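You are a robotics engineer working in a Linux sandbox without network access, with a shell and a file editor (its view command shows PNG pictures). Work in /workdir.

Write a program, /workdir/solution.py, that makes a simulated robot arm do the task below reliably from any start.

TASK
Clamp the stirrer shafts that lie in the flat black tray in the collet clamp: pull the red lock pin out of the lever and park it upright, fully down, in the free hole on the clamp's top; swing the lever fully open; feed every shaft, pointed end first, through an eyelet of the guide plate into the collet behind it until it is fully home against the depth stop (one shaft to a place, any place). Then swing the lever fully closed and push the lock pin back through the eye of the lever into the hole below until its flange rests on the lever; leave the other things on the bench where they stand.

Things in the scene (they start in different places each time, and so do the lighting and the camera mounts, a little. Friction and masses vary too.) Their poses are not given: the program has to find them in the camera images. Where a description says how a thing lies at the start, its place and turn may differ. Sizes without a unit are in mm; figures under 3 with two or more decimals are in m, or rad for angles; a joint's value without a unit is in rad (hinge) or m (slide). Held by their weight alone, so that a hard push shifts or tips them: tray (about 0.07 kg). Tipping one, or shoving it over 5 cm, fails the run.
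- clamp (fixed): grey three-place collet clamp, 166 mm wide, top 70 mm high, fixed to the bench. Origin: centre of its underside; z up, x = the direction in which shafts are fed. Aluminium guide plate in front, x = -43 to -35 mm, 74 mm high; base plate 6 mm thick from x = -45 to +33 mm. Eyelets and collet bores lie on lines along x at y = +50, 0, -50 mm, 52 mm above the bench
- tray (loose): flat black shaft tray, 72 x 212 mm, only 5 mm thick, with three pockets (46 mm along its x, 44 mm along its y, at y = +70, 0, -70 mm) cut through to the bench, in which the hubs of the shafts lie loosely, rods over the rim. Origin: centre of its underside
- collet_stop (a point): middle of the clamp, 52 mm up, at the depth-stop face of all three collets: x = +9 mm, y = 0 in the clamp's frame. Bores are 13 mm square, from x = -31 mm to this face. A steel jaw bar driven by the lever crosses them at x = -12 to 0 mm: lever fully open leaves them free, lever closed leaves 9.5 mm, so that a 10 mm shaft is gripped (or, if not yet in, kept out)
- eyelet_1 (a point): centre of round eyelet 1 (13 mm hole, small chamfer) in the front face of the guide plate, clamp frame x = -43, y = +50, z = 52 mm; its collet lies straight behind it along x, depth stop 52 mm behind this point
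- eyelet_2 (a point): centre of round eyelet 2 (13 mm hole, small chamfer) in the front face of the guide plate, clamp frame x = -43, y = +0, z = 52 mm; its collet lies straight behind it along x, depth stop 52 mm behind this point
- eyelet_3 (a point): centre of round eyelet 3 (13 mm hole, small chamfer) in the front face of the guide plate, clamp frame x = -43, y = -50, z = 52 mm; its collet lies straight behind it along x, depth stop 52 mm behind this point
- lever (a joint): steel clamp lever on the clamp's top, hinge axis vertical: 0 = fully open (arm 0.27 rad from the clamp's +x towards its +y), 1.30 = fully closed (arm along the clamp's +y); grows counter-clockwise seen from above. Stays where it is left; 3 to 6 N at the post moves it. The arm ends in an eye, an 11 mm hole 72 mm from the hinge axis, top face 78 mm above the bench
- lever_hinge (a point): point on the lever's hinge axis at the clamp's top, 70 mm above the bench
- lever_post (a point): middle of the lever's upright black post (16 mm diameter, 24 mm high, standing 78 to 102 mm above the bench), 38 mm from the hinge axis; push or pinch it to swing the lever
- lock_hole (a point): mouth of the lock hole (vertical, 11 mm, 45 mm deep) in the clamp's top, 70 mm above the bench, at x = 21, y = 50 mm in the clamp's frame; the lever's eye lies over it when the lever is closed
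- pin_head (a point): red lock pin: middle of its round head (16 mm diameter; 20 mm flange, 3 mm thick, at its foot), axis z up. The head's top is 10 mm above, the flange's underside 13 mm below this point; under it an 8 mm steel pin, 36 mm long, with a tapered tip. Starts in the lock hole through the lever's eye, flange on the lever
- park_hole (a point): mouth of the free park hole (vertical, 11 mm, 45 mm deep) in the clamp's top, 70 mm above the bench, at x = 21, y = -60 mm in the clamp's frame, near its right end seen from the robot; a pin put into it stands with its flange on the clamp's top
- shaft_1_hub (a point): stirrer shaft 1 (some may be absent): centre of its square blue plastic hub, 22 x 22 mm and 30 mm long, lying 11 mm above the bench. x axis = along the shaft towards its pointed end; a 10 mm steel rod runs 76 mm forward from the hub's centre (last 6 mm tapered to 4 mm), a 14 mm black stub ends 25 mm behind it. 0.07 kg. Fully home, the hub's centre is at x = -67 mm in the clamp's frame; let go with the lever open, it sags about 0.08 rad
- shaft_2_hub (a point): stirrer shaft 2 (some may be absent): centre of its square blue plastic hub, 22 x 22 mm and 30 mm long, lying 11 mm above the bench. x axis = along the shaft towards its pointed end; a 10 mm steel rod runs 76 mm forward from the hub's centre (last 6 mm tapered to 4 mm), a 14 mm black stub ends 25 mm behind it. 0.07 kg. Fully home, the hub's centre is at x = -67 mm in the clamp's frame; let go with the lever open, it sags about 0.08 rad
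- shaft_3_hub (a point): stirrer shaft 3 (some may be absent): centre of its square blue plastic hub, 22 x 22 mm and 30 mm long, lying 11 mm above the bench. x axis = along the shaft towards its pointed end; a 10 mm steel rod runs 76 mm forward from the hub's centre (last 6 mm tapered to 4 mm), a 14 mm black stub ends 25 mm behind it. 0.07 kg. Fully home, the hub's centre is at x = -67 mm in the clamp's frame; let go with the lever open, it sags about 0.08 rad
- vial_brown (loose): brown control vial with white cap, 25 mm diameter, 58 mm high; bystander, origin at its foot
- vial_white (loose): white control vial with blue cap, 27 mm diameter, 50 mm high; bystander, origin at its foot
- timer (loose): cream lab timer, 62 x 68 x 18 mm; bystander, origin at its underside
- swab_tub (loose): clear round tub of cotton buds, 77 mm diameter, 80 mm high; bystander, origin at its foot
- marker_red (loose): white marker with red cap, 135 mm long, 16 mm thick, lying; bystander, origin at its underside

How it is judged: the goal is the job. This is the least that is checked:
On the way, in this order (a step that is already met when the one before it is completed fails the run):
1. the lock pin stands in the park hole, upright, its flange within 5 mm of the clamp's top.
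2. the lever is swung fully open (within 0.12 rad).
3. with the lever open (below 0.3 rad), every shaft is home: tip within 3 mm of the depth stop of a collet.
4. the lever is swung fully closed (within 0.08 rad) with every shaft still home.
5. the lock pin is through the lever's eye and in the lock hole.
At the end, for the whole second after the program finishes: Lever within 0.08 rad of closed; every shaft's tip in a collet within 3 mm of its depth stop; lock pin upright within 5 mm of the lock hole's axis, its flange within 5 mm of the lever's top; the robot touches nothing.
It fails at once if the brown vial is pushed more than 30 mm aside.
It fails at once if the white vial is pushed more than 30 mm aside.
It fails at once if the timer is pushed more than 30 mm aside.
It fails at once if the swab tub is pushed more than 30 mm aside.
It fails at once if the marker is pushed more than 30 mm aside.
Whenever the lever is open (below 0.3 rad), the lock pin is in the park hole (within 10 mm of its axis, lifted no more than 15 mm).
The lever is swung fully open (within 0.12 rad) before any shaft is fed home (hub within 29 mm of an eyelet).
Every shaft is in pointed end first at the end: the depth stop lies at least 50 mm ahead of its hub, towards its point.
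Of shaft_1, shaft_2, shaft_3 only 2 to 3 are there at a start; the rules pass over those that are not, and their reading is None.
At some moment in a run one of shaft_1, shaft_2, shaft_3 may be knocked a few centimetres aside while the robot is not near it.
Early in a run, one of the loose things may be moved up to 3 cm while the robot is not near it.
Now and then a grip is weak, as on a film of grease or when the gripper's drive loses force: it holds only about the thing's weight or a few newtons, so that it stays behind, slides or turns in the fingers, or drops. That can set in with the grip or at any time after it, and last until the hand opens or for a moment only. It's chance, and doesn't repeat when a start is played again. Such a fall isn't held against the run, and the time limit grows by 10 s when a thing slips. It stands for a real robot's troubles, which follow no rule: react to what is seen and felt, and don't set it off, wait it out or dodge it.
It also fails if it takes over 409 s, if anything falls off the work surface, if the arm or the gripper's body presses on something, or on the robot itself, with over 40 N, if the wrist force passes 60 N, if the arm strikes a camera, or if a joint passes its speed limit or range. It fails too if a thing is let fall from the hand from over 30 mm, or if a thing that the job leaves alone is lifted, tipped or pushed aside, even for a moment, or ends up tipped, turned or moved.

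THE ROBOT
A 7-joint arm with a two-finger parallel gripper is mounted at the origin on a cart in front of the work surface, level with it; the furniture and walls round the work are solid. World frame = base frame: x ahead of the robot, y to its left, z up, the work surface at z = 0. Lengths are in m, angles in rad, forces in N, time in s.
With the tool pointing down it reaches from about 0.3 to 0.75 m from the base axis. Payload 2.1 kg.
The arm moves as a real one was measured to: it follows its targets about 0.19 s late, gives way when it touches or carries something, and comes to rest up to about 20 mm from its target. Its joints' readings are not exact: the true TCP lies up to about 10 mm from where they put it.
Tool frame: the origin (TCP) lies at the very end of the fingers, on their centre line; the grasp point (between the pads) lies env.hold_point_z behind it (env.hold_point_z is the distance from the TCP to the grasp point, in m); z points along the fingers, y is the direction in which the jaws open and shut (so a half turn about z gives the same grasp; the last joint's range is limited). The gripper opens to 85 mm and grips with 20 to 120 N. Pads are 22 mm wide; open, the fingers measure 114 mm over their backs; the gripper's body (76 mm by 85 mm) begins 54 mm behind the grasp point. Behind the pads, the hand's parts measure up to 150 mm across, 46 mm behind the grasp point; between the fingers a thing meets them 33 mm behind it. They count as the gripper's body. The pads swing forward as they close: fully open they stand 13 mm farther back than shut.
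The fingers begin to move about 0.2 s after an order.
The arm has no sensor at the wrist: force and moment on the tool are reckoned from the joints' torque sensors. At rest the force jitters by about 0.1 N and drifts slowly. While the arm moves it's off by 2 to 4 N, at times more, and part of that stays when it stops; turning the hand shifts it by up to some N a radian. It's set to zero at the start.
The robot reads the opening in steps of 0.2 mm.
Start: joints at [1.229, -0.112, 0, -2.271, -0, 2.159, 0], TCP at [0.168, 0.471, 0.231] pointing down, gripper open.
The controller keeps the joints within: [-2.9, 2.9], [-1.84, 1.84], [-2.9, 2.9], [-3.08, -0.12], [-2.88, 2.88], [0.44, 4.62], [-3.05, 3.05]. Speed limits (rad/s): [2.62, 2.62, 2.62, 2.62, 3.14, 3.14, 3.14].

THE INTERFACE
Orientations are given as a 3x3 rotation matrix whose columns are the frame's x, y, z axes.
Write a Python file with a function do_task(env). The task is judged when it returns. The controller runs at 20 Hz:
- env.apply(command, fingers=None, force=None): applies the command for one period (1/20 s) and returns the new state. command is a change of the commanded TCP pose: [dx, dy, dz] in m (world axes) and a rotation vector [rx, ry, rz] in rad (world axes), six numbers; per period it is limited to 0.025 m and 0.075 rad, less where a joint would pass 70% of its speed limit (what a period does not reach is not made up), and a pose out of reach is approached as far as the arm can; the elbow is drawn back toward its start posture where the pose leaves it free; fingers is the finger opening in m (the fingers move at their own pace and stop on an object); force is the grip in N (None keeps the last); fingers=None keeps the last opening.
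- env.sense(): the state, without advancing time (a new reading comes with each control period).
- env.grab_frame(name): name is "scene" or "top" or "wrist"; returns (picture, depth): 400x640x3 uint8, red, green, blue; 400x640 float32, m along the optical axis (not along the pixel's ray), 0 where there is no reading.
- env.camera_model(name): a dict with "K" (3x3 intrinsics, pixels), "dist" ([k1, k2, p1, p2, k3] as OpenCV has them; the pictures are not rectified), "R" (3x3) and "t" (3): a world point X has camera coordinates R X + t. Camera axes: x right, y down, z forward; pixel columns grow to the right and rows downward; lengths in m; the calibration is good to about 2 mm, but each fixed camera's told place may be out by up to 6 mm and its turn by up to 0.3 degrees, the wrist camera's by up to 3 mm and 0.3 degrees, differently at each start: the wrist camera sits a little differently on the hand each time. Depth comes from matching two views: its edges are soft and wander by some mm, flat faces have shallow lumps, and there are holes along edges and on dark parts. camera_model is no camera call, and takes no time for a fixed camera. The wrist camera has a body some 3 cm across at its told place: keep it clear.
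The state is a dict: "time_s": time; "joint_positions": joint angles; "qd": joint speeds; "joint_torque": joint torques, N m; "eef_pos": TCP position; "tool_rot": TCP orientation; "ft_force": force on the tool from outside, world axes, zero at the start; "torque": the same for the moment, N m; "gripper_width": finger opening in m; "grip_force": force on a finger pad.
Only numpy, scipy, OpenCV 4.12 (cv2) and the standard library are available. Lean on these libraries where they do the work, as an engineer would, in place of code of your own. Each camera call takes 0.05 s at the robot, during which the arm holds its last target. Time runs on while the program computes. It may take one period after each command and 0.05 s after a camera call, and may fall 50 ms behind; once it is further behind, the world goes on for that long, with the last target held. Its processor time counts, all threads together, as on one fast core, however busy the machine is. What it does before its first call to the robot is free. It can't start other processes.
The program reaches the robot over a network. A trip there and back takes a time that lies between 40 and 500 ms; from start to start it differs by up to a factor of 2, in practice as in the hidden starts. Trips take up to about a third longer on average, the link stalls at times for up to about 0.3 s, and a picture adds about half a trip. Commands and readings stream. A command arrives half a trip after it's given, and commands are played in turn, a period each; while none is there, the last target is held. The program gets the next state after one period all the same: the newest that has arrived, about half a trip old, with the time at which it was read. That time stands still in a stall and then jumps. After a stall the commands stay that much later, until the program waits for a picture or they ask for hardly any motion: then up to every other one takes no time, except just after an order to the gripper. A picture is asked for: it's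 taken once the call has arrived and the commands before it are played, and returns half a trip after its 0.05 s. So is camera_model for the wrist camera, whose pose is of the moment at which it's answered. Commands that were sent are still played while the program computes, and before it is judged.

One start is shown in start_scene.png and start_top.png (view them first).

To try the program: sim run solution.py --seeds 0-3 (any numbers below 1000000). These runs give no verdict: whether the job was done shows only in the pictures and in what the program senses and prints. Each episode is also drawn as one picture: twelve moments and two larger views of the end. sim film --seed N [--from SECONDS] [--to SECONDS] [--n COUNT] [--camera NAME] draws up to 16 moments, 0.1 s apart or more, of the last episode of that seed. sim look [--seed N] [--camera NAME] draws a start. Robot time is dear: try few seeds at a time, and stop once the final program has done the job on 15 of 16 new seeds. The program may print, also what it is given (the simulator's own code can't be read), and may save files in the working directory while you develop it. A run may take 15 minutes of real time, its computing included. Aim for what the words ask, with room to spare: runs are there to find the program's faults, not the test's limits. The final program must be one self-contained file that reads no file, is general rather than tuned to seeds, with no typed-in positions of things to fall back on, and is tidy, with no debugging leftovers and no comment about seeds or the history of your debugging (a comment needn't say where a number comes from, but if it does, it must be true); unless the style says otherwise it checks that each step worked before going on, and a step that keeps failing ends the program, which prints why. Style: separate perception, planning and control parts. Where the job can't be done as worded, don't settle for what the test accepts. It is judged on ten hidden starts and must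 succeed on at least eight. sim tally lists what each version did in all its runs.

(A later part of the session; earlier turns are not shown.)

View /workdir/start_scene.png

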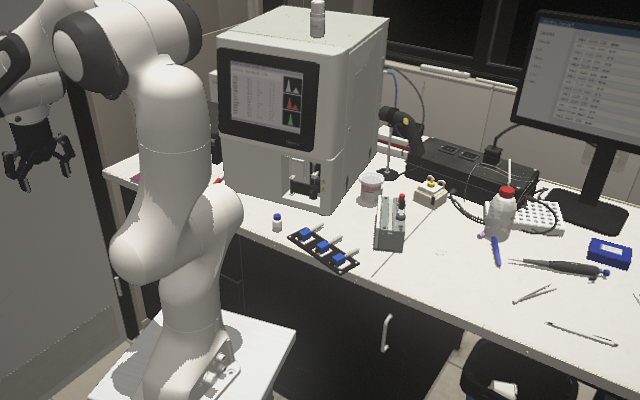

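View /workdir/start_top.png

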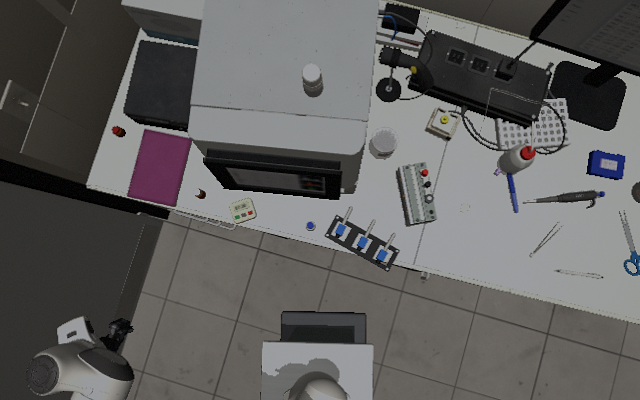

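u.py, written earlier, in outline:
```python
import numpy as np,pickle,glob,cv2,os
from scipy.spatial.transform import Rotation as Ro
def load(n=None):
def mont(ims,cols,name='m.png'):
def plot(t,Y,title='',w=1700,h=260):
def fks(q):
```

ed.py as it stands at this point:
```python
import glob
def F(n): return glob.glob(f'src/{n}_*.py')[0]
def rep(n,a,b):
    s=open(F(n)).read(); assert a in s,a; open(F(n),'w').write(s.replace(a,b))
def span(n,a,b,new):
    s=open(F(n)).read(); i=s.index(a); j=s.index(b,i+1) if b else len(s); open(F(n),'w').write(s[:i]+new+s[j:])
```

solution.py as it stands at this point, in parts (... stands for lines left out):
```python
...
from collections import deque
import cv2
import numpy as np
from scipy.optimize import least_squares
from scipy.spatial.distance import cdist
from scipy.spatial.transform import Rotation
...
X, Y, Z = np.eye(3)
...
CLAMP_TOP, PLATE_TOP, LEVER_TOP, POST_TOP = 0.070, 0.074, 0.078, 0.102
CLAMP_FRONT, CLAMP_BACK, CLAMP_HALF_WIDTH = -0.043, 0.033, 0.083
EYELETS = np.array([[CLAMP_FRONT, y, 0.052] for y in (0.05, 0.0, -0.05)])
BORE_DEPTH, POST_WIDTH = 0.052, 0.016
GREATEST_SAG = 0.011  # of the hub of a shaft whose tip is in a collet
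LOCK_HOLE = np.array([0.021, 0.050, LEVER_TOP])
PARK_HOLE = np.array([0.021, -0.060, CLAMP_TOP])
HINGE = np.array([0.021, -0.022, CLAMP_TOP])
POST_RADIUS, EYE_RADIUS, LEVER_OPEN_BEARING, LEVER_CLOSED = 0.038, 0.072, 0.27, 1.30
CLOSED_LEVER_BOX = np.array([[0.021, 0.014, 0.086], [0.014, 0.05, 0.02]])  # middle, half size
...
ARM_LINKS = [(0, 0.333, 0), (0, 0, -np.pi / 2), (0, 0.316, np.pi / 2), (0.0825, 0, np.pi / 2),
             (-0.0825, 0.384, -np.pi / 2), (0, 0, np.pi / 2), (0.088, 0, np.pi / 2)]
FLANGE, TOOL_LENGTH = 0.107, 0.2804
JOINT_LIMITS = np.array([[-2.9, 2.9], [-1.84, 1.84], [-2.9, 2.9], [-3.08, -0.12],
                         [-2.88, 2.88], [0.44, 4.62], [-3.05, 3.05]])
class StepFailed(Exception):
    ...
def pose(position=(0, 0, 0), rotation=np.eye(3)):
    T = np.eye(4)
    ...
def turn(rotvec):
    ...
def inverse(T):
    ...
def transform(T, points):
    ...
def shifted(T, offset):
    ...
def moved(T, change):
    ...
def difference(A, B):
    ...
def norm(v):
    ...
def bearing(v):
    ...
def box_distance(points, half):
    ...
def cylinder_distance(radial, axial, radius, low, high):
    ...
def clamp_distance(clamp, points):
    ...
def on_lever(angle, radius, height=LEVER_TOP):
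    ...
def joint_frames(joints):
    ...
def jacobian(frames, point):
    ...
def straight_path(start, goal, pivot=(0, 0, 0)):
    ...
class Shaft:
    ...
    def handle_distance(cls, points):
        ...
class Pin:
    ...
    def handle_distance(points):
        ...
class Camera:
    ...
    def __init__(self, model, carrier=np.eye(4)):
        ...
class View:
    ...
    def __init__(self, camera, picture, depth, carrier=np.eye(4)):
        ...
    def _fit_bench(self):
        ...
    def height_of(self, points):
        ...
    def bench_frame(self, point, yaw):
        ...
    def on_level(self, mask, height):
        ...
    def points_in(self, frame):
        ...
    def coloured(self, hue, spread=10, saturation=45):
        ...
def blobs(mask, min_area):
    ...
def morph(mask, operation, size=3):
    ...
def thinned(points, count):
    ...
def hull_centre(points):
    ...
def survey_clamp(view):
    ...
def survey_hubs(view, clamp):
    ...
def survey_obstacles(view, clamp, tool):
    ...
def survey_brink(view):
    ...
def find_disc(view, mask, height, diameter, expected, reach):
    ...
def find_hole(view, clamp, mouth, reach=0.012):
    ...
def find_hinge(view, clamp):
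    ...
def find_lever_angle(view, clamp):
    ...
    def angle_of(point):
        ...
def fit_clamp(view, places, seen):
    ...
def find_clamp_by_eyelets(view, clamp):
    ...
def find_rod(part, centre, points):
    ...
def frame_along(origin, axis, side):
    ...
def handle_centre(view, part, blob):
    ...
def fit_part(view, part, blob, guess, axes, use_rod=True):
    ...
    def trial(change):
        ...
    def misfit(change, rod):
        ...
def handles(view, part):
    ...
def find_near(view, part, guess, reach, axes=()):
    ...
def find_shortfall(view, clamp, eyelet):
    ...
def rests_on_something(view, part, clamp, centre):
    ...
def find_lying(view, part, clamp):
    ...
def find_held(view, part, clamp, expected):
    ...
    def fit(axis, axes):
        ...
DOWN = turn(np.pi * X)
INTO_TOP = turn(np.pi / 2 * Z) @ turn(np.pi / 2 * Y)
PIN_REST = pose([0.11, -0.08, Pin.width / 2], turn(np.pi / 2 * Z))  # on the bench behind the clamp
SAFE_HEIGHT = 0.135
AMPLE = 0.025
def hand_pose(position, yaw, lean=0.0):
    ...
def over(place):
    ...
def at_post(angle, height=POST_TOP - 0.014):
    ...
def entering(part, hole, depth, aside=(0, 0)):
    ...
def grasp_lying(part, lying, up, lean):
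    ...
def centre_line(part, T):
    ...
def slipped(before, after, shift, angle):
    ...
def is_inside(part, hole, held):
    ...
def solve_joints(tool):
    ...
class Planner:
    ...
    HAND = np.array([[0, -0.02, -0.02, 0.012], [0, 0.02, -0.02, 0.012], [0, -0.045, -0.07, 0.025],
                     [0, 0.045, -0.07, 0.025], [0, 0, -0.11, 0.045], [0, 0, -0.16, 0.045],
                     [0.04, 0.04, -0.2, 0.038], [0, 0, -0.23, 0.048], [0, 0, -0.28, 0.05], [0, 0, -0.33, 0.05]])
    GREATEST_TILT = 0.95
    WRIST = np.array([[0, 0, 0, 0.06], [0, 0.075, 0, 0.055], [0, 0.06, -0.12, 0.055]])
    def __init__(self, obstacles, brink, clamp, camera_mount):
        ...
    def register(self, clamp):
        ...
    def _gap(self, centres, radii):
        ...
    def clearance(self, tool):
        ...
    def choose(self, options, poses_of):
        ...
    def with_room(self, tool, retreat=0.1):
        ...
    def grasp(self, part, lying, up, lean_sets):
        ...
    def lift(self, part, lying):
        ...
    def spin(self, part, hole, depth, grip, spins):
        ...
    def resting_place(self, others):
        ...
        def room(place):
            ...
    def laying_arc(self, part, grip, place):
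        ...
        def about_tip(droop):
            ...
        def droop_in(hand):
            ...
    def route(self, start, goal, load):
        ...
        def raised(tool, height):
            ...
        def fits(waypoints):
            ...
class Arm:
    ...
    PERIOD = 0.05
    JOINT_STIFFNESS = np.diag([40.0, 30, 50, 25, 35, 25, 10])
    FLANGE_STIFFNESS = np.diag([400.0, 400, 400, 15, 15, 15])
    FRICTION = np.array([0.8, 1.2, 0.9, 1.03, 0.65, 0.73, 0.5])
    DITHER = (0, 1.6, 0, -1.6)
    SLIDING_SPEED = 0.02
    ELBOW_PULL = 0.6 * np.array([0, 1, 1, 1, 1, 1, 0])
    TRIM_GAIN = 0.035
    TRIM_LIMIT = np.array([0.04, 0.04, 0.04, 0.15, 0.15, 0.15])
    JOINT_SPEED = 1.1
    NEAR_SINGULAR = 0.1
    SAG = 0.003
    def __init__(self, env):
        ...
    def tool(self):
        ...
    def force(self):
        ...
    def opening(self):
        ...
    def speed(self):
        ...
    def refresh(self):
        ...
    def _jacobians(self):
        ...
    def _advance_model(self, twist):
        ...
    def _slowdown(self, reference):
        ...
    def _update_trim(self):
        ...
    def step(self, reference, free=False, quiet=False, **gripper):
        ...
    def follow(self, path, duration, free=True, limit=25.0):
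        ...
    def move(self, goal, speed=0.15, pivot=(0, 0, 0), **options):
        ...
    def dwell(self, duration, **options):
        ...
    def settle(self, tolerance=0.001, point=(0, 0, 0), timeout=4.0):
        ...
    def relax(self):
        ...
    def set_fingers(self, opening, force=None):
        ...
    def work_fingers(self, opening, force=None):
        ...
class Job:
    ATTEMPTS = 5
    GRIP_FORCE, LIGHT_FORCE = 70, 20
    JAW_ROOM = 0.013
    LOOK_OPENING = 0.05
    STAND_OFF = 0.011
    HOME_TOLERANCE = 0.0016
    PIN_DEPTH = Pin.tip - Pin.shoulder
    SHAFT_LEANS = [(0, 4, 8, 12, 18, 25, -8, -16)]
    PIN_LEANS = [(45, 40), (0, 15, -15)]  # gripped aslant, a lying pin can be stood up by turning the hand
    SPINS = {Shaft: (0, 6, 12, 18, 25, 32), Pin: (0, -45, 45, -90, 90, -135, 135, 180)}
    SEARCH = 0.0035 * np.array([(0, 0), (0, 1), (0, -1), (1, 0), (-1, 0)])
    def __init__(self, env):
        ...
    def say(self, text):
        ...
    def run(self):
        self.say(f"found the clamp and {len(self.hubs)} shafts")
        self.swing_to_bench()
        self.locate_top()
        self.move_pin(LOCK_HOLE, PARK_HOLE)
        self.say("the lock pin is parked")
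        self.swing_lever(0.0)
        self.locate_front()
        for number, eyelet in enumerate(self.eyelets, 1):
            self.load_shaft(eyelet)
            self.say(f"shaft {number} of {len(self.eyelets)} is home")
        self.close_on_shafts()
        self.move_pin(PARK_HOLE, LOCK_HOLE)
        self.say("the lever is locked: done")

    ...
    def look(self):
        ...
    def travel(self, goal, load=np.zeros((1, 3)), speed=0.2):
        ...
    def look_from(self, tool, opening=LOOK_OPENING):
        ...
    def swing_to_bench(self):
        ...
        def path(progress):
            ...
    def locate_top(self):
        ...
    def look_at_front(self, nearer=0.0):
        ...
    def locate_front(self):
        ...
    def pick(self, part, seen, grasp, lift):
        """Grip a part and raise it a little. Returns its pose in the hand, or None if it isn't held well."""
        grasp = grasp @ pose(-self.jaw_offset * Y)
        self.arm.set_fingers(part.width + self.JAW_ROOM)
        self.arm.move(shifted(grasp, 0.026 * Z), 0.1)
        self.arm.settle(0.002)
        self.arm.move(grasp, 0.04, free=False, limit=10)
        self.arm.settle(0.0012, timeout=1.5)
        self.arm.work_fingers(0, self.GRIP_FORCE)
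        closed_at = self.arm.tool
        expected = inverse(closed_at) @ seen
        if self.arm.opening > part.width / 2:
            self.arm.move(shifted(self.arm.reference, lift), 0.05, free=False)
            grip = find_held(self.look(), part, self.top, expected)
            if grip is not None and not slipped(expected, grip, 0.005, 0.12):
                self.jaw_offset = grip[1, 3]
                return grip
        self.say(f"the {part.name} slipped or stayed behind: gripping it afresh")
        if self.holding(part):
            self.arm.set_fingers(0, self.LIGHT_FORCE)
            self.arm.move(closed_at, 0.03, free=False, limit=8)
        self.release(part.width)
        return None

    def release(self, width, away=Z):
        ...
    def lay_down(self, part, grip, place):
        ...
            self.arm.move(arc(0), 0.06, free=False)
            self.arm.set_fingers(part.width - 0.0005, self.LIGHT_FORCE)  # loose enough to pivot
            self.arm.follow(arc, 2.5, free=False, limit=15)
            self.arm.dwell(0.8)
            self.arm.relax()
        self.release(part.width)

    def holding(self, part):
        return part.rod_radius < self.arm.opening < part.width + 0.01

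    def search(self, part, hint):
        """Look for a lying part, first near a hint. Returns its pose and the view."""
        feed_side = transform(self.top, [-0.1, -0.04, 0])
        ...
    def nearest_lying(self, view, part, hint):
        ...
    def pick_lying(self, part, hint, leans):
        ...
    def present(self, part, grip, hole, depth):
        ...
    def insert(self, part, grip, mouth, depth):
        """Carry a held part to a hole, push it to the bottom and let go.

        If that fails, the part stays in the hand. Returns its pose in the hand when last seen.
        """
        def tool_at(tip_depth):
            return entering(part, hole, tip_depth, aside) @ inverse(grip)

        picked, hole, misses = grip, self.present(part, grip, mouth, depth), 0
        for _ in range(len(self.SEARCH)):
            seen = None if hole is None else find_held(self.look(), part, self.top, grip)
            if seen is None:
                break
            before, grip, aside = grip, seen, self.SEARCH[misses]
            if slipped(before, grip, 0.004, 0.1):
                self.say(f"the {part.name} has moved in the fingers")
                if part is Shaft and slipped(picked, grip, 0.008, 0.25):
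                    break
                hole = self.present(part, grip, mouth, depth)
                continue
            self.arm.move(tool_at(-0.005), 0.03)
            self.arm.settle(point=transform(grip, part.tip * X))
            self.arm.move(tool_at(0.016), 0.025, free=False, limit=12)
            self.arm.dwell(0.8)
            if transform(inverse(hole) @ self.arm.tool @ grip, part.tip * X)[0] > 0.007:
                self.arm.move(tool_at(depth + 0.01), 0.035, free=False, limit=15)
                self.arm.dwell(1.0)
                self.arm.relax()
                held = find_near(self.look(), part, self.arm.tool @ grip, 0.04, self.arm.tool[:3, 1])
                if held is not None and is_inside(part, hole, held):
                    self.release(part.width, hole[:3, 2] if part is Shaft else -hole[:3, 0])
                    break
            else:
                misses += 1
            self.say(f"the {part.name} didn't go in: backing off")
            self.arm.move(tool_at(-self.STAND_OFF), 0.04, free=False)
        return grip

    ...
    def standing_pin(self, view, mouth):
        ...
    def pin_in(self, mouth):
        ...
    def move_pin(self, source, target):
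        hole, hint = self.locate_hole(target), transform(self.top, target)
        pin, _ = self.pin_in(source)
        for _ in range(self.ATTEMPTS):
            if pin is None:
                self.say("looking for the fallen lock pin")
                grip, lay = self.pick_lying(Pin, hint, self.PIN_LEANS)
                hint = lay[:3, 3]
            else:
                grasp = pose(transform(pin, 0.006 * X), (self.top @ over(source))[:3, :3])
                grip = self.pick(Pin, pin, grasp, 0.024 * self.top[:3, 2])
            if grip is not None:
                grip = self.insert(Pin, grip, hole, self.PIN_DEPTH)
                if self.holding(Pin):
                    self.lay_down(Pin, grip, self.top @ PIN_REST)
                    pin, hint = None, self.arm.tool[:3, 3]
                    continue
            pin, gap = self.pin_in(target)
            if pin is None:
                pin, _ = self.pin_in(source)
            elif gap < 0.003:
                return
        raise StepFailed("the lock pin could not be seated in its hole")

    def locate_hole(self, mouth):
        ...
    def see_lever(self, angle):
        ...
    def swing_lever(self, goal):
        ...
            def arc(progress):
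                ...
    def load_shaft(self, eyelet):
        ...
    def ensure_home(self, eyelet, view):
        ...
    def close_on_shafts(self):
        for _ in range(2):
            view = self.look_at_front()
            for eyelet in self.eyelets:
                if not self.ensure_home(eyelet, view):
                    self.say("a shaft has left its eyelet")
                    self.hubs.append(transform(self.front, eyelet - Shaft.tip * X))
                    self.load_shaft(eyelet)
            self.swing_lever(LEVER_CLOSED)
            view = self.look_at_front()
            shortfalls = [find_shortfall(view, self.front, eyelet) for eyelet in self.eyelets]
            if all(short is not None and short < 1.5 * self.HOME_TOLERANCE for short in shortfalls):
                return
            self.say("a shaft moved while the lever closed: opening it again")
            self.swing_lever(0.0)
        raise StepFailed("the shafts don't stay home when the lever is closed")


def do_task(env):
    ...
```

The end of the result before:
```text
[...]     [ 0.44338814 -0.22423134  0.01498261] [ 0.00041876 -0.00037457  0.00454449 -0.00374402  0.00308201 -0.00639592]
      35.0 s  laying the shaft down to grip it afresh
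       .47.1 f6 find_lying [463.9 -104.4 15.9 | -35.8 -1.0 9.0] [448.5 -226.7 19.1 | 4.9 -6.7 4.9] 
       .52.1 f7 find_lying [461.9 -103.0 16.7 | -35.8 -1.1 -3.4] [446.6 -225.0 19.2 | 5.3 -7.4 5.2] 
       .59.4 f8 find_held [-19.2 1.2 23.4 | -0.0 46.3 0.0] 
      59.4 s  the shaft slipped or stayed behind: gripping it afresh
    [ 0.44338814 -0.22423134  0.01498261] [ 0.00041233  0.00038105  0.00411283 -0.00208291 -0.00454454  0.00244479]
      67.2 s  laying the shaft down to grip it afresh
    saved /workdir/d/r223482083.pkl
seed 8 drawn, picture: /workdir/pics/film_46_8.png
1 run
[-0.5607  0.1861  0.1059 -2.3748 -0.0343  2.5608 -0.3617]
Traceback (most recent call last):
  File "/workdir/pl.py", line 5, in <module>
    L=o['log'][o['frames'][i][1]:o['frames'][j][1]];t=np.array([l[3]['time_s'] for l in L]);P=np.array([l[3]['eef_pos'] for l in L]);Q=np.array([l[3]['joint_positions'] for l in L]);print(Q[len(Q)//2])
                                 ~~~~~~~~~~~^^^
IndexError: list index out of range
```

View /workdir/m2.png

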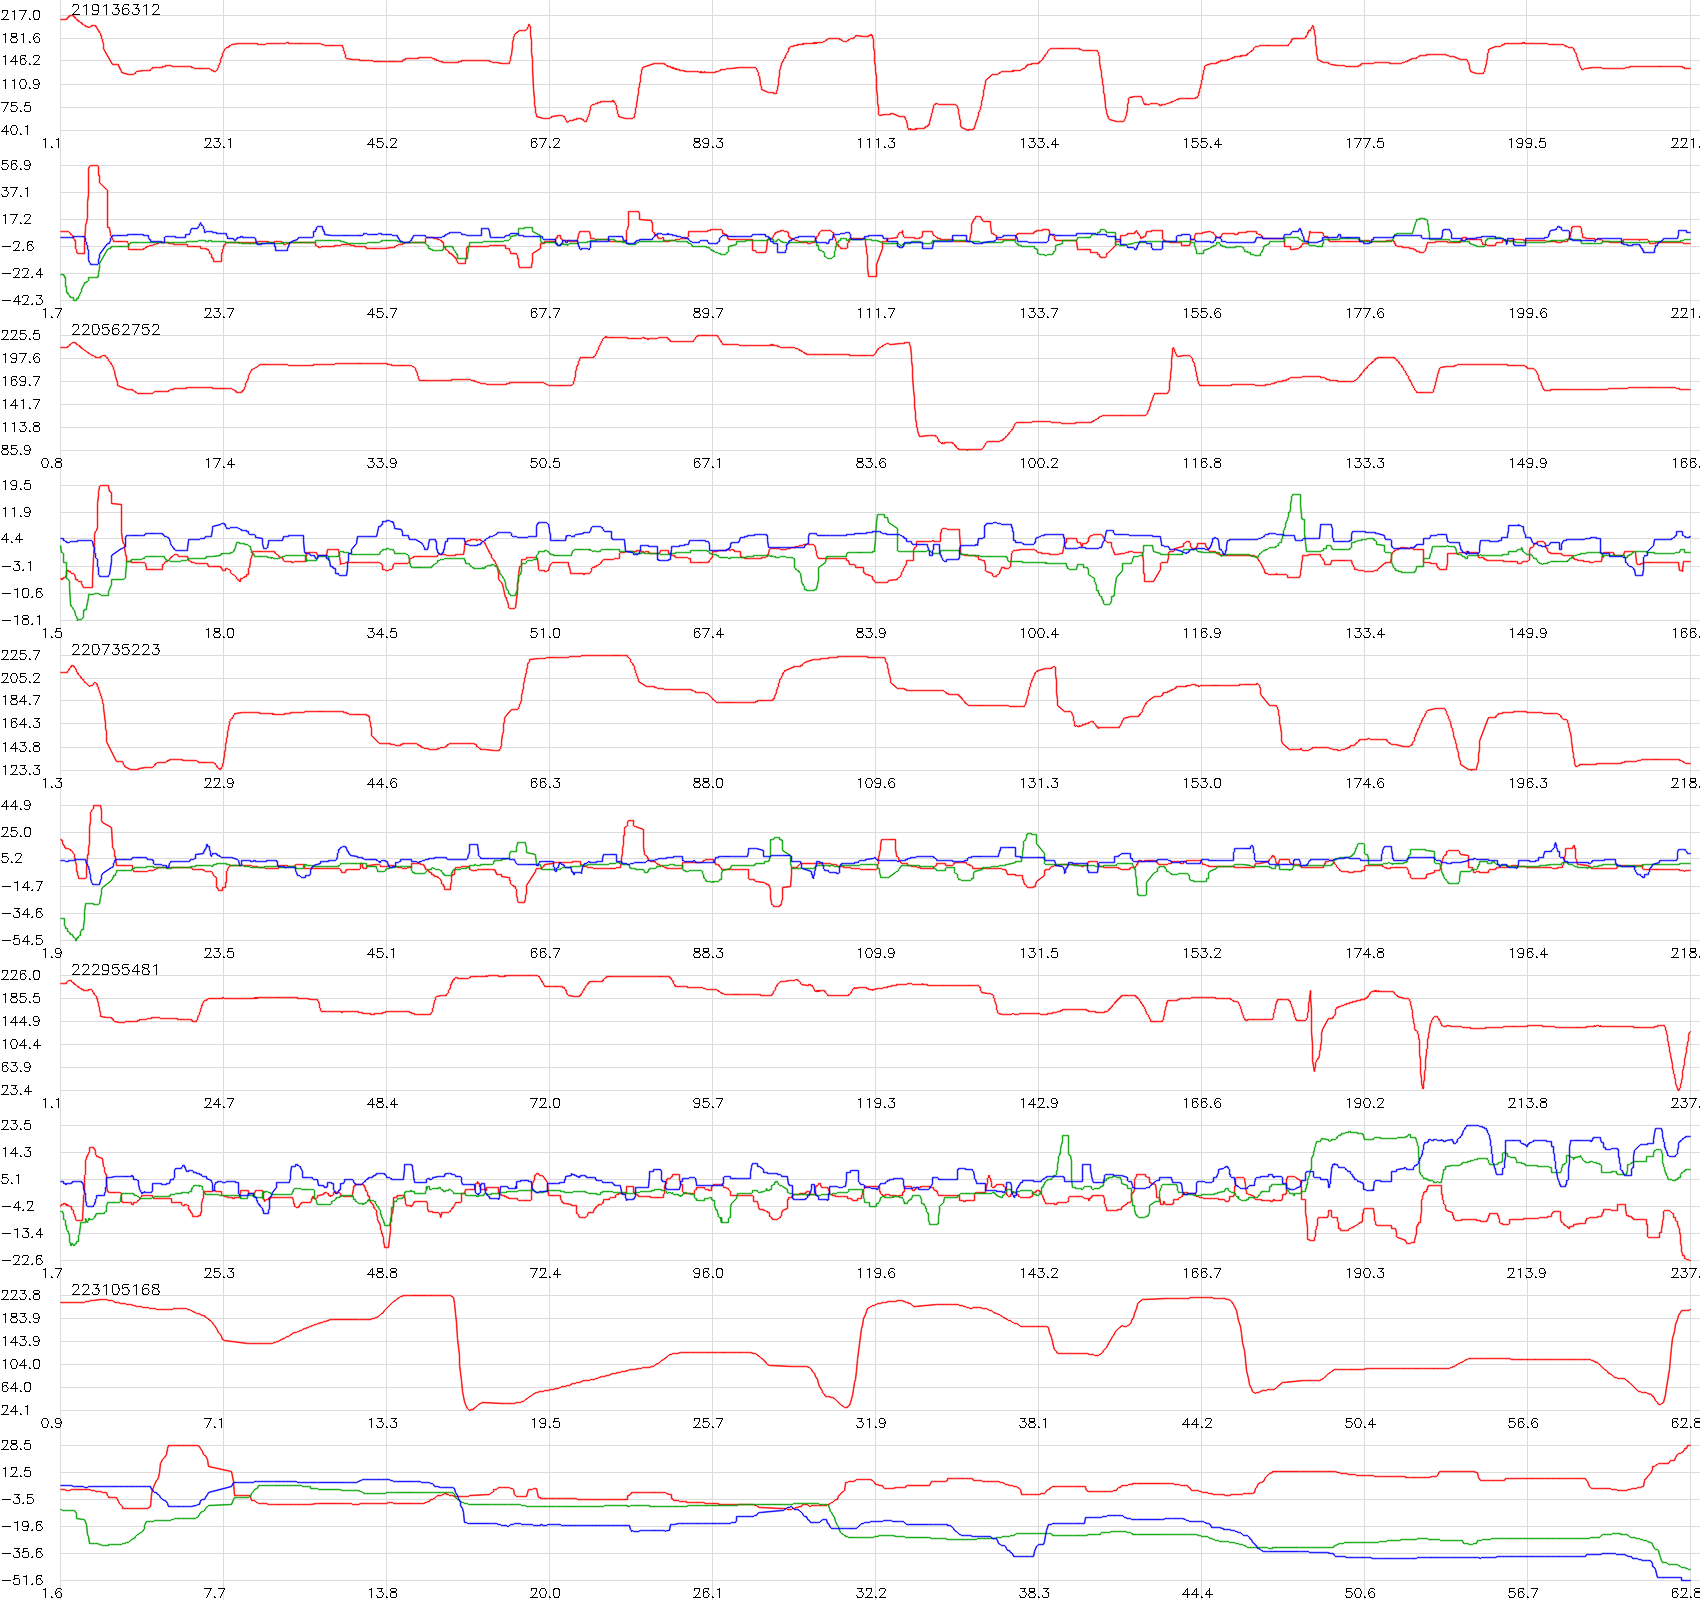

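```bash
cd /workdir; python3 -c "
from u import *
o=load();print([(round(l[3]['gripper_width']*1e3,1),round(l[3]['grip_force'])) for l in o['log'][o['frames'][8][1]-50:o['frames'][8][1]:3]])"
python3 - <<'E'
from ed import *
rep(4,"    def holding(",'''    def see_grip(self, part, expected):
        """The held part's pose in the hand, or None if it is gone or can't be made out."""
        view = self.look()
        return find_held(view, part, self.top, expected) if self.holding(part) else None

    def holding(''')
rep(4,"find_held(self.look(), part, self.top, expected)","self.see_grip(part, expected)")
rep(4,"find_held(self.look(), part, self.top, grip)","self.see_grip(part, grip)")
rep(4,"for short in shortfalls):\n","for short in shortfalls):\n                self.say(f\"the shafts are clamped, at most {1000 * max(0, *shortfalls):.1f} mm from the stop\")\n")
rep(4,"            elif gap < 0.003:\n","            elif gap < 0.003:\n                self.say(f\"the lock pin is seated, its flange {1000 * gap:.1f} mm up\")\n")
rep(4,"        self.say(\"the lock pin is parked\")\n","")
E
cat src/[0-4]*.py > solution.py; cat src/2*.py src/4*.py; awk 'length>120' solution.py
```

```text
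[(35.0, 0), (35.0, 0), (30.3, 0), (19.7, 71), (21.6, 10), (21.8, 4), (21.8, 4), (21.8, 4), (21.8, 4), (21.8, 4), (21.8, 4), (21.8, 4), (21.8, 3), (21.8, 3), (17.6, 0), (0.0, 0), (0.0, 0)]
# ======================================================================================
# Planning
# ======================================================================================
DOWN = turn(np.pi * X)
INTO_TOP = turn(np.pi / 2 * Z) @ turn(np.pi / 2 * Y)
PIN_REST = pose([0.11, -0.08, Pin.width / 2], turn(np.pi / 2 * Z))  # on the bench behind the clamp
SAFE_HEIGHT = 0.135
AMPLE = 0.025


def hand_pose(position, yaw, lean=0.0):
    """The hand pointing down with its x towards yaw, leaning back by lean."""
    return pose(position, turn(yaw * Z) @ DOWN @ turn(lean * Y))


def over(place):
    """The hand above a place on the clamp's top, looking along the clamp. Clamp frame."""
    return hand_pose([place[0], place[1], SAFE_HEIGHT], np.pi / 2)


def at_post(angle, height=POST_TOP - 0.014):
    """The hand with its jaws on the lever's post, across the lever. Clamp frame."""
    return hand_pose(on_lever(angle, POST_RADIUS, height), angle + LEVER_OPEN_BEARING)


def entering(part, hole, depth, aside=(0, 0)):
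    """A part with its tip at a depth in a hole (a pose at the mouth, x inwards)."""
    return hole @ pose([depth - part.tip, *aside])


def grasp_lying(part, lying, up, lean):
    """The hand on a lying part's handle, with the pads' lowest corner clear of what it lies on."""
    level = frame_along(lying[:3, 3], up, np.cross(up, lying[:3, 0])) @ pose(rotation=turn(np.pi / 2 * Y))
    below = 0.0055 if part is Shaft else 0.0075
    depth = (below - 0.011 * abs(np.sin(lean))) / np.cos(lean)
    return level @ hand_pose(np.zeros(3), 0, lean) @ pose(depth * Z)


def centre_line(part, T):
    """Points along a part at a pose, its tip last."""
    return transform(T, np.linspace(-part.tail, part.tip, 5)[:, None] * X)


def slipped(before, after, shift, angle):
    """Whether a part has slid or turned between the pads by more than the given amounts."""
    turned = np.arctan2(after[2, 0], after[0, 0]) - np.arctan2(before[2, 0], before[0, 0])
    return norm((after - before)[[0, 2], 3]) > shift or np.cos(turned) < np.cos(angle)


def is_inside(part, hole, held):
    """Whether a part's handle is on a hole's axis and so near that its rod must be well inside."""
    local = inverse(hole) @ held
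    return local[0, 3] + part.tip > 0.02 and norm(local[1:3, 3]) < 0.008 and local[0, 0] > np.cos(0.25)


def solve_joints(tool):
    """Joint angles for a hand pose with the elbow up, or None if it is out of reach."""
    heading = bearing(tool[:, 3])
    spin = np.angle(np.exp(1j * (heading - bearing(tool[:, 1]) - np.pi / 2)))
    joints = np.array([heading, 0.3, 0, -2.1, 0, 2.4, spin])
    for _ in range(20):
        frames = joint_frames(joints)
        reached = frames[-1] @ pose(TOOL_LENGTH * Z)
        error = difference(tool, reached)
        if norm(error) < 0.002:
            inside = (JOINT_LIMITS[:, 0] + 0.08 < joints) & (joints < JOINT_LIMITS[:, 1] - 0.08)
            return joints if inside.all() else None
        weights = np.array([1, 1, 0.2, 1, 1, 1, 1])
        step = weights * np.linalg.lstsq(jacobian(frames, reached[:3, 3]) * weights, error, rcond=None)[0]
        joints = joints + step / max(1, 2 * np.abs(step).max())
    return None


class Planner:
    """Chooses hand poses and routes that keep the arm, as a set of spheres, off the obstacles."""
    HAND = np.array([[0, -0.02, -0.02, 0.012], [0, 0.02, -0.02, 0.012], [0, -0.045, -0.07, 0.025],
                     [0, 0.045, -0.07, 0.025], [0, 0, -0.11, 0.045], [0, 0, -0.16, 0.045],
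                     [0.04, 0.04, -0.2, 0.038], [0, 0, -0.23, 0.048], [0, 0, -0.28, 0.05], [0, 0, -0.33, 0.05]])
    GREATEST_TILT = 0.95
    WRIST = np.array([[0, 0, 0, 0.06], [0, 0.075, 0, 0.055], [0, 0.06, -0.12, 0.055]])

    def __init__(self, obstacles, brink, clamp, camera_mount):
        self.obstacles, self.brink, self.clamp = obstacles, brink, clamp
        self.hand = np.vstack([self.HAND, [*camera_mount[:3, 3], 0.025]])

    def register(self, clamp):
        """Shift the obstacles, seen by the top camera, to agree with where the arm finds the clamp."""
        self.obstacles = self.obstacles + (clamp - self.clamp)[:3, 3]
        self.clamp = clamp

    def _gap(self, centres, radii):
        beside = cdist(centres[:, :2], self.obstacles[:, :2], "sqeuclidean")
        above = np.maximum(centres[:, 2:] - self.obstacles[:, 2], 0)
        return (np.sqrt((beside + above ** 2).min(axis=1)) - radii).min()

    def clearance(self, tool):
        joints = solve_joints(tool)
        if joints is None or tool[2, 2] > -np.cos(self.GREATEST_TILT):
            return -1.0
        centres = np.vstack([transform(tool, self.hand[:, :3]), transform(joint_frames(joints)[4], self.WRIST[:, :3])])
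        radii = np.r_[self.hand[:, 3], self.WRIST[:, 3]]
        # The bench and the clamp are known precisely, and the fingertips (the first two) work at them.
        known = (np.minimum(clamp_distance(self.clamp, centres), centres[:, 2]) - radii)[2:].min() - 0.003
        return self._gap(centres, radii) if known > 0 else known

    def choose(self, options, poses_of):
        """The first option whose hand poses have ample room, else the roomiest; None if none fits."""
        best, most = None, 0.0
        for option in options:
            room = min(self.clearance(tool) for tool in poses_of(option))
            if room > most + 0.002:
                best, most = option, room
            if room >= AMPLE:
                break
        return best

    def with_room(self, tool, retreat=0.1):
        """The hand pose leaning towards the base, and retreating so much a radian, until it has room."""
        inwards = -tool[:3, 3] * [1, 1, 0] / norm(tool[:2, 3])
        options = [moved(tool, lean * np.r_[retreat * inwards, np.cross(Z, inwards)])
                   for lean in np.arange(0, 0.6, 0.06)]
        chosen = self.choose(options, lambda option: [option])
        if chosen is None:
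            raise StepFailed("the hand has no room where it has to go")
        return chosen

    def grasp(self, part, lying, up, lean_sets):
        """A grasp of a lying part from the first set of leans (degrees) in which one has room."""
        for leans in lean_sets:
            for flip in (0, np.pi):
                options = [grasp_lying(part, lying, up, np.radians(lean)) @ pose(rotation=turn(flip * Z))
                           for lean in leans]
                chosen = self.choose(options, lambda tool: (tool, shifted(tool, 0.05 * Z)))
                if chosen is not None:
                    return chosen
        raise StepFailed(f"the {part.name} lies where the hand has no room")

    def lift(self, part, lying):
        """The first move with a gripped part: up, or backwards if its tip is caught in an eyelet."""
        tip = transform(inverse(self.clamp) @ lying, part.tip * X)
        if part is Shaft and tip[0] > CLAMP_FRONT - 0.003 and norm((EYELETS - tip)[:, 1:]).min() < 0.012:
            return self.clamp[:3, :3] @ [CLAMP_FRONT - tip[0] - 0.012, 0, 0]
        return 0.028 * self.clamp[:3, 2]

    def spin(self, part, hole, depth, grip, spins):
        """The hole's pose, turned about its axis by the first of the spins that gives the arm room."""
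        options = [hole @ pose(rotation=turn(np.radians(spin) * X)) for spin in spins]
        return self.choose(options, lambda spun: [entering(part, spun, d) @ inverse(grip) for d in (-0.012, depth)])

    def resting_place(self, others):
        """Where to lay a shaft: before the clamp, as far as can be from everything and from the edge."""
        def room(place):
            line = centre_line(Shaft, place)
            gaps = [cdist(line, centre_line(Shaft, other)).min() for other in others]
            gaps += [cdist(line[:, :2], self.brink).min() - 0.02,
                     cdist(line[:, :2], self.obstacles[:, :2]).min() - 0.03,
                     clamp_distance(self.clamp, line).min() - 0.04]
            return min(gaps)

        places = sorted((self.clamp @ pose([x, y, Shaft.width / 2], turn(yaw * Z)) for yaw in (0.8, 1.2)
                         for x in (-0.15, -0.17, -0.19) for y in (-0.06, -0.04, -0.02, 0)), key=room, reverse=True)
        chosen = self.choose(places[:5], lambda place: [shifted(grasp_lying(Shaft, place, Z, 0.1), 0.05 * Z)])
        return places[0] if chosen is None else chosen

    def laying_arc(self, part, grip, place):
        """The hand's path that swings a drooping part about its tip until it lies at a place."""
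        def about_tip(droop):
            return place[:3, 3] + part.tip * (np.sin(droop) * Z + (1 - np.cos(droop)) * place[:3, 0])

        def droop_in(hand):
            axis = (inverse(place) @ hand @ grip)[:3, 0]
            return np.clip(np.arctan2(-axis[2], axis[0]), 0.15, np.pi / 2)

        hand = grasp_lying(part, place, Z, 0) @ pose(rotation=turn(np.pi * Z * (grip[0, 0] < -0.5)))
        hand = self.with_room(pose(about_tip(droop_in(hand)) + 0.03 * Z, hand[:3, :3]), retreat=0)
        return lambda progress: pose(about_tip(droop_in(hand) * (1 - progress)), hand[:3, :3]) @ pose(-grip[:3, 3])

    def route(self, start, goal, load):
        """Waypoints from start to goal. load: points in the tool frame that must pass over the clamp."""
        def raised(tool, height):
            return shifted(tool, max(0, height - transform(inverse(self.clamp) @ tool, load)[:, 2].min()) * Z)

        def fits(waypoints):
            tools = [straight_path(a, b, load[-1])(progress) for a, b in zip(waypoints, waypoints[1:])
                     for progress in (0.1, 0.3, 0.5, 0.7, 0.9)]
            swept = np.vstack([transform(tool, load) for tool in tools])
            return (clamp_distance(self.clamp @ pose((POST_TOP - PLATE_TOP) * Z), swept).min() > 0.007
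                    and all(self.clearance(tool) >= enough for tool in tools))

        enough = min(self.clearance(start), self.clearance(goal), 0.02) - 0.005
        high = [raised(tool, POST_TOP + 0.014) for tool in (start, goal)]
        turned = solve_joints(goal)[6] - solve_joints(start)[6] if enough > -0.5 else np.pi
        if abs(turned) < 2.5:
            for waypoints in ([start, goal], high):
                if fits(waypoints):
                    return waypoints + [goal]
        middle = (high[0][:3, 3] + high[1][:3, 3]) / 2
        return [high[0], self.with_room(hand_pose(middle * [0.93, 0.93, 0] + 0.2 * Z, bearing(middle))), high[1], goal]


# ======================================================================================
# Task
# ======================================================================================
class Job:
    ATTEMPTS = 5
    GRIP_FORCE, LIGHT_FORCE = 70, 20
    JAW_ROOM = 0.013
    LOOK_OPENING = 0.05
    STAND_OFF = 0.011
    HOME_TOLERANCE = 0.0016
    PIN_DEPTH = Pin.tip - Pin.shoulder
    SHAFT_LEANS = [(0, 4, 8, 12, 18, 25, -8, -16)]
    PIN_LEANS = [(45, 40), (0, 15, -15)]  # gripped aslant, a lying pin can be stood up by turning the hand
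    SPINS = {Shaft: (0, 6, 12, 18, 25, 32), Pin: (0, -45, 45, -90, 90, -135, 135, 180)}
    SEARCH = 0.0035 * np.array([(0, 0), (0, 1), (0, -1), (1, 0), (-1, 0)])

    def __init__(self, env):
        self.env, self.arm = env, Arm(env)
        top = Camera(env.camera_model("top"))
        self.wrist = Camera(env.camera_model("wrist"), self.arm.tool)
        for _ in range(self.ATTEMPTS):
            view = View(top, *env.grab_frame("top"))
            clamp = survey_clamp(view)
            self.hubs = [] if clamp is None else survey_hubs(view, clamp)
            if 2 <= len(self.hubs) <= len(EYELETS):
                break
        else:
            raise StepFailed("the top camera doesn't show the clamp with two or three shafts")
        obstacles = survey_obstacles(view, clamp, self.arm.tool)
        self.planner = Planner(obstacles, survey_brink(view), clamp, self.wrist.mount)
        # The joint readings err differently in each posture, so the clamp is located
        # separately for work on its top and on its front.
        self.top = self.front = clamp
        self.jaw_offset = 0.0  # where the wrist camera sees the middle of the jaws
        self.eyelets = EYELETS[-len(self.hubs):]
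        self.tray = np.mean(self.hubs, axis=0)
        self.lying = []  # the other loose parts seen when one was last picked

    def say(self, text):
        print(f"{self.arm.state['time_s']:6.1f} s  {text}")

    def run(self):
        self.say(f"found the clamp and {len(self.hubs)} shafts")
        self.swing_to_bench()
        self.locate_top()
        self.move_pin(LOCK_HOLE, PARK_HOLE)
        self.swing_lever(0.0)
        self.locate_front()
        for number, eyelet in enumerate(self.eyelets, 1):
            self.load_shaft(eyelet)
            self.say(f"shaft {number} of {len(self.eyelets)} is home")
        self.close_on_shafts()
        self.move_pin(PARK_HOLE, LOCK_HOLE)
        self.say("the lever is locked: done")

    # ---------------------------------------------------------------- moving and looking
    def look(self):
        self.arm.dwell(0.5, quiet=True)
        for _ in range(self.ATTEMPTS):
            frame = self.env.grab_frame("wrist")
            self.arm.refresh()
            if self.arm.speed < 0.005:
                break
        return View(self.wrist, *frame, self.arm.tool)

    def travel(self, goal, load=np.zeros((1, 3)), speed=0.2):
        for waypoint in self.planner.route(self.arm.reference, goal, load):
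            if norm(difference(waypoint, self.arm.reference)) > 1e-4:
                if not self.arm.move(waypoint, speed, load[-1]):
                    self.arm.relax()
                    raise StepFailed("the hand ran into something on its way")

    def look_from(self, tool, opening=LOOK_OPENING):
        self.arm.set_fingers(opening)
        self.travel(tool)
        return self.look()

    def swing_to_bench(self):
        """Turn about the base with the arm drawn in, clear of the things on the bench."""
        start = self.arm.reference
        first, last = bearing(start[:, 3]), bearing(self.top[:, 3])

        def path(progress):
            heading = first + progress * (last - first)
            radius = np.interp(progress, [0, 0.35], [norm(start[:2, 3]), 0.39])
            return pose(turn(heading * Z) @ [radius, 0, start[2, 3]], turn((heading - first) * Z) @ start[:3, :3])

        if not self.arm.follow(path, abs(last - first) / 0.6 + 0.5):
            raise StepFailed("the hand ran into something on its way to the bench")

    def locate_top(self):
        for _ in range(self.ATTEMPTS):
            view = self.look_from(self.top @ shifted(over(LOCK_HOLE), 0.015 * Z))
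            pin = self.standing_pin(view, LOCK_HOLE)
            if pin is None:
                continue
            self.top = view.bench_frame(pin[:3, 3], bearing(self.top[:, 0])) @ pose(-LOCK_HOLE * [1, 1, 0])
< truncated lines 299-314 >
...            return
        raise StepFailed("the wrist camera doesn't show the three eyelets")

    # ---------------------------------------------------------------- gripping
    def pick(self, part, seen, grasp, lift):
        """Grip a part and raise it a little. Returns its pose in the hand, or None if it isn't held well."""
        grasp = grasp @ pose(-self.jaw_offset * Y)
        self.arm.set_fingers(part.width + self.JAW_ROOM)
        self.arm.move(shifted(grasp, 0.026 * Z), 0.1)
        self.arm.settle(0.002)
        self.arm.move(grasp, 0.04, free=False, limit=10)
        self.arm.settle(0.0012, timeout=1.5)
        self.arm.work_fingers(0, self.GRIP_FORCE)
        closed_at = self.arm.tool
        expected = inverse(closed_at) @ seen
        if self.arm.opening > part.width / 2:
            self.arm.move(shifted(self.arm.reference, lift), 0.05, free=False)
            grip = self.see_grip(part, expected)
            if grip is not None and not slipped(expected, grip, 0.005, 0.12):
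                self.jaw_offset = grip[1, 3]
                return grip
        self.say(f"the {part.name} slipped or stayed behind: gripping it afresh")
        if self.holding(part):
            self.arm.set_fingers(0, self.LIGHT_FORCE)
            self.arm.move(closed_at, 0.03, free=False, limit=8)
        self.release(part.width)
        return None

    def release(self, width, away=Z):
        """Open the fingers a little wider than a thing's width and withdraw."""
        self.arm.dwell(0.3, quiet=True)
        self.arm.work_fingers(width + 0.018, self.LIGHT_FORCE)
        self.arm.move(shifted(self.arm.reference, 0.05 * away), 0.06, free=False)

    def lay_down(self, part, grip, place):
        """Lay a badly held part on the bench: tip first, then the handle on an arc about the tip."""
        self.say(f"laying the {part.name} down to grip it afresh")
        arc = self.planner.laying_arc(part, grip, place)
        rise = max(0, self.arm.reference[2, 3] - arc(0)[2, 3]) + 0.008
        self.travel(shifted(arc(0), rise * Z), centre_line(part, grip), 0.08)
        if self.holding(part):
            self.arm.move(arc(0), 0.06, free=False)
            self.arm.set_fingers(part.width - 0.0005, self.LIGHT_FORCE)  # loose enough to pivot
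            self.arm.follow(arc, 2.5, free=False, limit=15)
            self.arm.dwell(0.8)
            self.arm.relax()
        self.release(part.width)

    def see_grip(self, part, expected):
        """The held part's pose in the hand, or None if it is gone or can't be made out."""
        view = self.look()
        return find_held(view, part, self.top, expected) if self.holding(part) else None

    def holding(self, part):
        return part.rod_radius < self.arm.opening < part.width + 0.01

    def search(self, part, hint):
        """Look for a lying part, first near a hint. Returns its pose and the view."""
        feed_side = transform(self.top, [-0.1, -0.04, 0])
        low = clamp_distance(self.top, hint * [1, 1, 0]) > 0.07
        spots = [(hint, 0.1 if low else SAFE_HEIGHT), (feed_side, 0.18), (self.tray, 0.16),
                 (transform(self.top, [0.07, 0, 0]), 0.18)]
        for spot, height in spots:
            view = self.look_from(self.planner.with_room(hand_pose([*spot[:2], height], bearing(spot))), 0.085)
            lying = self.nearest_lying(view, part, hint)
            if lying is not None:
                return lying, view
        raise StepFailed(f"no {part.name} is to be seen on the bench")

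    def nearest_lying(self, view, part, hint):
        self.lying = sorted(find_lying(view, part, self.top), key=lambda T: norm(T[:2, 3] - hint[:2]))
        return self.lying.pop(0) if self.lying else None

    def pick_lying(self, part, hint, leans):
        """Find a lying part and pick it up. Returns its pose in the hand (or None) and how it lay."""
        lying, view = self.search(part, hint)
        grasp = self.planner.grasp(part, lying, view.up, leans)
        view = self.look_from(shifted(grasp, 0.05 * Z))
        closer = self.nearest_lying(view, part, lying[:3, 3])
        if closer is not None and norm(closer[:3, 3] - lying[:3, 3]) < 0.03:
            lying, grasp = closer, self.planner.grasp(part, closer, view.up, leans)
        return self.pick(part, lying, grasp, self.planner.lift(part, lying)), lying

    # ---------------------------------------------------------------- inserting
    def present(self, part, grip, hole, depth):
        """Bring a held part before a hole. Returns the hole's pose turned to suit the arm, or None."""
        hole = self.planner.spin(part, hole, depth, grip, self.SPINS[part])
        if hole is not None:
            self.travel(entering(part, hole, -self.STAND_OFF) @ inverse(grip), centre_line(part, grip), 0.12)
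        return hole

    def insert(self, part, grip, mouth, depth):
        """Carry a held part to a hole, push it to the bottom and let go.

        If that fails, the part stays in the hand. Returns its pose in the hand when last seen.
        """
        def tool_at(tip_depth):
            return entering(part, hole, tip_depth, aside) @ inverse(grip)

        picked, hole, misses = grip, self.present(part, grip, mouth, depth), 0
        for _ in range(len(self.SEARCH)):
            seen = None if hole is None else self.see_grip(part, grip)
            if seen is None:
                break
            before, grip, aside = grip, seen, self.SEARCH[misses]
            if slipped(before, grip, 0.004, 0.1):
                self.say(f"the {part.name} has moved in the fingers")
                if part is Shaft and slipped(picked, grip, 0.008, 0.25):
                    break
                hole = self.present(part, grip, mouth, depth)
                continue
            self.arm.move(tool_at(-0.005), 0.03)
            self.arm.settle(point=transform(grip, part.tip * X))
            self.arm.move(tool_at(0.016), 0.025, free=False, limit=12)
            self.arm.dwell(0.8)
            if transform(inverse(hole) @ self.arm.tool @ grip, part.tip * X)[0] > 0.007:
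                self.arm.move(tool_at(depth + 0.01), 0.035, free=False, limit=15)
                self.arm.dwell(1.0)
                self.arm.relax()
                held = find_near(self.look(), part, self.arm.tool @ grip, 0.04, self.arm.tool[:3, 1])
                if held is not None and is_inside(part, hole, held):
                    self.release(part.width, hole[:3, 2] if part is Shaft else -hole[:3, 0])
                    break
            else:
                misses += 1
            self.say(f"the {part.name} didn't go in: backing off")
            self.arm.move(tool_at(-self.STAND_OFF), 0.04, free=False)
        return grip

    # ---------------------------------------------------------------- the lock pin
    def standing_pin(self, view, mouth):
        return find_near(view, Pin, entering(Pin, self.top @ pose(mouth, INTO_TOP), self.PIN_DEPTH), 0.04)

    def pin_in(self, mouth):
        """Look at a hole. Returns the pin's pose and the gap under its flange if it stands there."""
        view = self.look_from(self.top @ over(mouth))
        pin = self.standing_pin(view, mouth)
        if pin is not None and norm((transform(inverse(self.top), pin[:3, 3]) - mouth)[:2]) < 0.007:
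            gap = view.height_of(pin[:3, 3]) - Pin.shoulder - mouth[2]
            if gap > -0.002:
                return pin, gap
        return None, None

    def move_pin(self, source, target):
        hole, hint = self.locate_hole(target), transform(self.top, target)
        pin, _ = self.pin_in(source)
        for _ in range(self.ATTEMPTS):
            if pin is None:
                self.say("looking for the fallen lock pin")
                grip, lay = self.pick_lying(Pin, hint, self.PIN_LEANS)
                hint = lay[:3, 3]
            else:
                grasp = pose(transform(pin, 0.006 * X), (self.top @ over(source))[:3, :3])
                grip = self.pick(Pin, pin, grasp, 0.024 * self.top[:3, 2])
            if grip is not None:
                grip = self.insert(Pin, grip, hole, self.PIN_DEPTH)
                if self.holding(Pin):
                    self.lay_down(Pin, grip, self.top @ PIN_REST)
                    pin, hint = None, self.arm.tool[:3, 3]
                    continue
            pin, gap = self.pin_in(target)
            if pin is None:
                pin, _ = self.pin_in(source)
            elif gap < 0.003:
                self.say(f"the lock pin is seated, its flange {1000 * gap:.1f} mm up")
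                return
        raise StepFailed("the lock pin could not be seated in its hole")

    def locate_hole(self, mouth):
        """A hole's pose: midway between where it is seen and where the clamp's pose puts it."""
        for attempt in range(self.ATTEMPTS):
            view = self.look_from(self.top @ over(LOCK_HOLE + (0.01 - 0.008 * attempt) * Y))
            centre = find_hole(view, self.top, mouth)
            if centre is not None:
                return pose((centre + transform(self.top, mouth)) / 2, self.top[:3, :3] @ INTO_TOP)
        raise StepFailed("the hole for the lock pin isn't to be seen")

    # ---------------------------------------------------------------- the lever
    def see_lever(self, angle):
        """Look at the lever where it is believed to be. Returns the clamp's pose there and the angle."""
        for attempt in range(self.ATTEMPTS):
            view = self.look_from(self.top @ at_post(angle, SAFE_HEIGHT + 0.01 * attempt), 0.085 if attempt else 0.05)
            hinge = find_hinge(view, self.top)
            if hinge is not None:
                clamp = view.bench_frame(hinge, bearing(self.top[:, 0])) @ pose(-HINGE * [1, 1, 0])
                seen = find_lever_angle(view, clamp)
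                if seen is not None:
                    return clamp, seen
        raise StepFailed("the lever isn't to be seen")

    def swing_lever(self, goal):
        clamp, angle = self.see_lever(LEVER_CLOSED - goal)
        sense = 1 if goal > 0 else -1
        for attempt in range(self.ATTEMPTS):
            def arc(progress):
                return clamp @ at_post(angle + progress * (goal - angle)) @ pose(-self.jaw_offset * Y)

            self.arm.set_fingers(2 * POST_WIDTH)
            self.arm.move(shifted(arc(0), 0.025 * Z), 0.1)
            self.arm.settle(0.003)
            self.arm.move(arc(0), 0.05, free=False, limit=10)
            self.arm.work_fingers(0, self.LIGHT_FORCE)
            self.arm.follow(arc, 1 + 2 * abs(goal - angle), free=False)
            # The arm gives way under the lever's drag, so aim past the end of the swing.
            self.arm.move(arc(1) @ pose(-sense * (0.018 + 0.005 * attempt) * Y), 0.03, free=False, limit=20)
            self.arm.dwell(1.0)
            self.arm.relax()
            self.release(POST_WIDTH)
            clamp, angle = self.see_lever(goal)
            if abs(angle - goal) < 0.055:
                self.say(f"the lever is {'closed' if goal else 'open'} ({angle:.2f} rad)")
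                return
        raise StepFailed(f"the lever stays at {angle:.2f} rad instead of {goal:.2f}")

    # ---------------------------------------------------------------- the shafts
    def load_shaft(self, eyelet):
        for _ in range(self.ATTEMPTS):
            hint = min(self.hubs, key=lambda hub: norm(hub - self.top[:3, 3]))
            grip, lay = self.pick_lying(Shaft, hint, self.SHAFT_LEANS)
            index = np.argmin(norm(np.array(self.hubs) - lay[:3, 3]))
            if grip is not None:
                grip = self.insert(Shaft, grip, self.front @ pose(eyelet), BORE_DEPTH)
                if self.holding(Shaft):
                    self.lay_down(Shaft, grip, self.planner.resting_place(self.lying))
                elif self.ensure_home(eyelet, self.look()):
                    self.hubs.pop(index)
                    return
                else:
                    self.say("the shaft has dropped")
                    self.hubs[index] = (lay[:3, 3] + transform(self.front, eyelet - Shaft.tip * X)) / 2
                    continue
            self.hubs[index] = self.arm.tool[:3, 3]
        raise StepFailed("a shaft could not be fed home")

    def ensure_home(self, eyelet, view):
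        """Check a released shaft and, if it is short, push it home by its tail with shut fingers."""
        if find_shortfall(view, self.front, eyelet) is None:
            view = self.look_at_front(0.01)
        for _ in range(self.ATTEMPTS):
            short = find_shortfall(view, self.front, eyelet)
            if short is None or short < self.HOME_TOLERANCE:
                return short is not None
            self.say(f"the shaft is {1000 * short:.0f} mm short: pushing it home")
            tail = self.front @ pose(eyelet + (BORE_DEPTH - Shaft.tip - Shaft.tail) * X - 0.006 * Z)
            options = [tail @ pose(rotation=turn(roll * X)) @ hand_pose([-0.011, self.jaw_offset, -0.008], 0)
                       for roll in (0, 0.15, 0.3)]
            home, ahead = max(options, key=self.planner.clearance), self.front[:3, 0]
            behind = shifted(home, -(short + 0.012) * ahead)
            self.arm.set_fingers(0, self.LIGHT_FORCE)
            self.travel(shifted(behind, 0.04 * Z))
            self.arm.move(behind, 0.06, limit=10)
            self.arm.settle(0.0015)
            self.arm.move(shifted(home, 0.014 * ahead), 0.03, free=False, limit=15)
            self.arm.dwell(0.8)
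            self.arm.move(shifted(home, -0.008 * ahead), 0.05, free=False)
            self.arm.move(shifted(self.arm.reference, 0.05 * Z), 0.1)
            view = self.look_at_front()
        raise StepFailed("a shaft sticks short of the depth stop")

    def close_on_shafts(self):
        for _ in range(2):
            view = self.look_at_front()
            for eyelet in self.eyelets:
                if not self.ensure_home(eyelet, view):
                    self.say("a shaft has left its eyelet")
                    self.hubs.append(transform(self.front, eyelet - Shaft.tip * X))
                    self.load_shaft(eyelet)
            self.swing_lever(LEVER_CLOSED)
            view = self.look_at_front()
            shortfalls = [find_shortfall(view, self.front, eyelet) for eyelet in self.eyelets]
            if all(short is not None and short < 1.5 * self.HOME_TOLERANCE for short in shortfalls):
                self.say(f"the shafts are clamped, at most {1000 * max(0, *shortfalls):.1f} mm from the stop")
                return
            self.say("a shaft moved while the lever closed: opening it again")
            self.swing_lever(0.0)
        raise StepFailed("the shafts don't stay home when the lever is closed")


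def do_task(env):
    try:
        Job(env).run()
    except StepFailed as reason:
        print(f"Stopped: {reason}")
        return self.look_from(self.planner.with_room(self.top @ hand_pose([nearer - 0.06, -0.01, SAFE_HEIGHT], 0)), 0.085)
```

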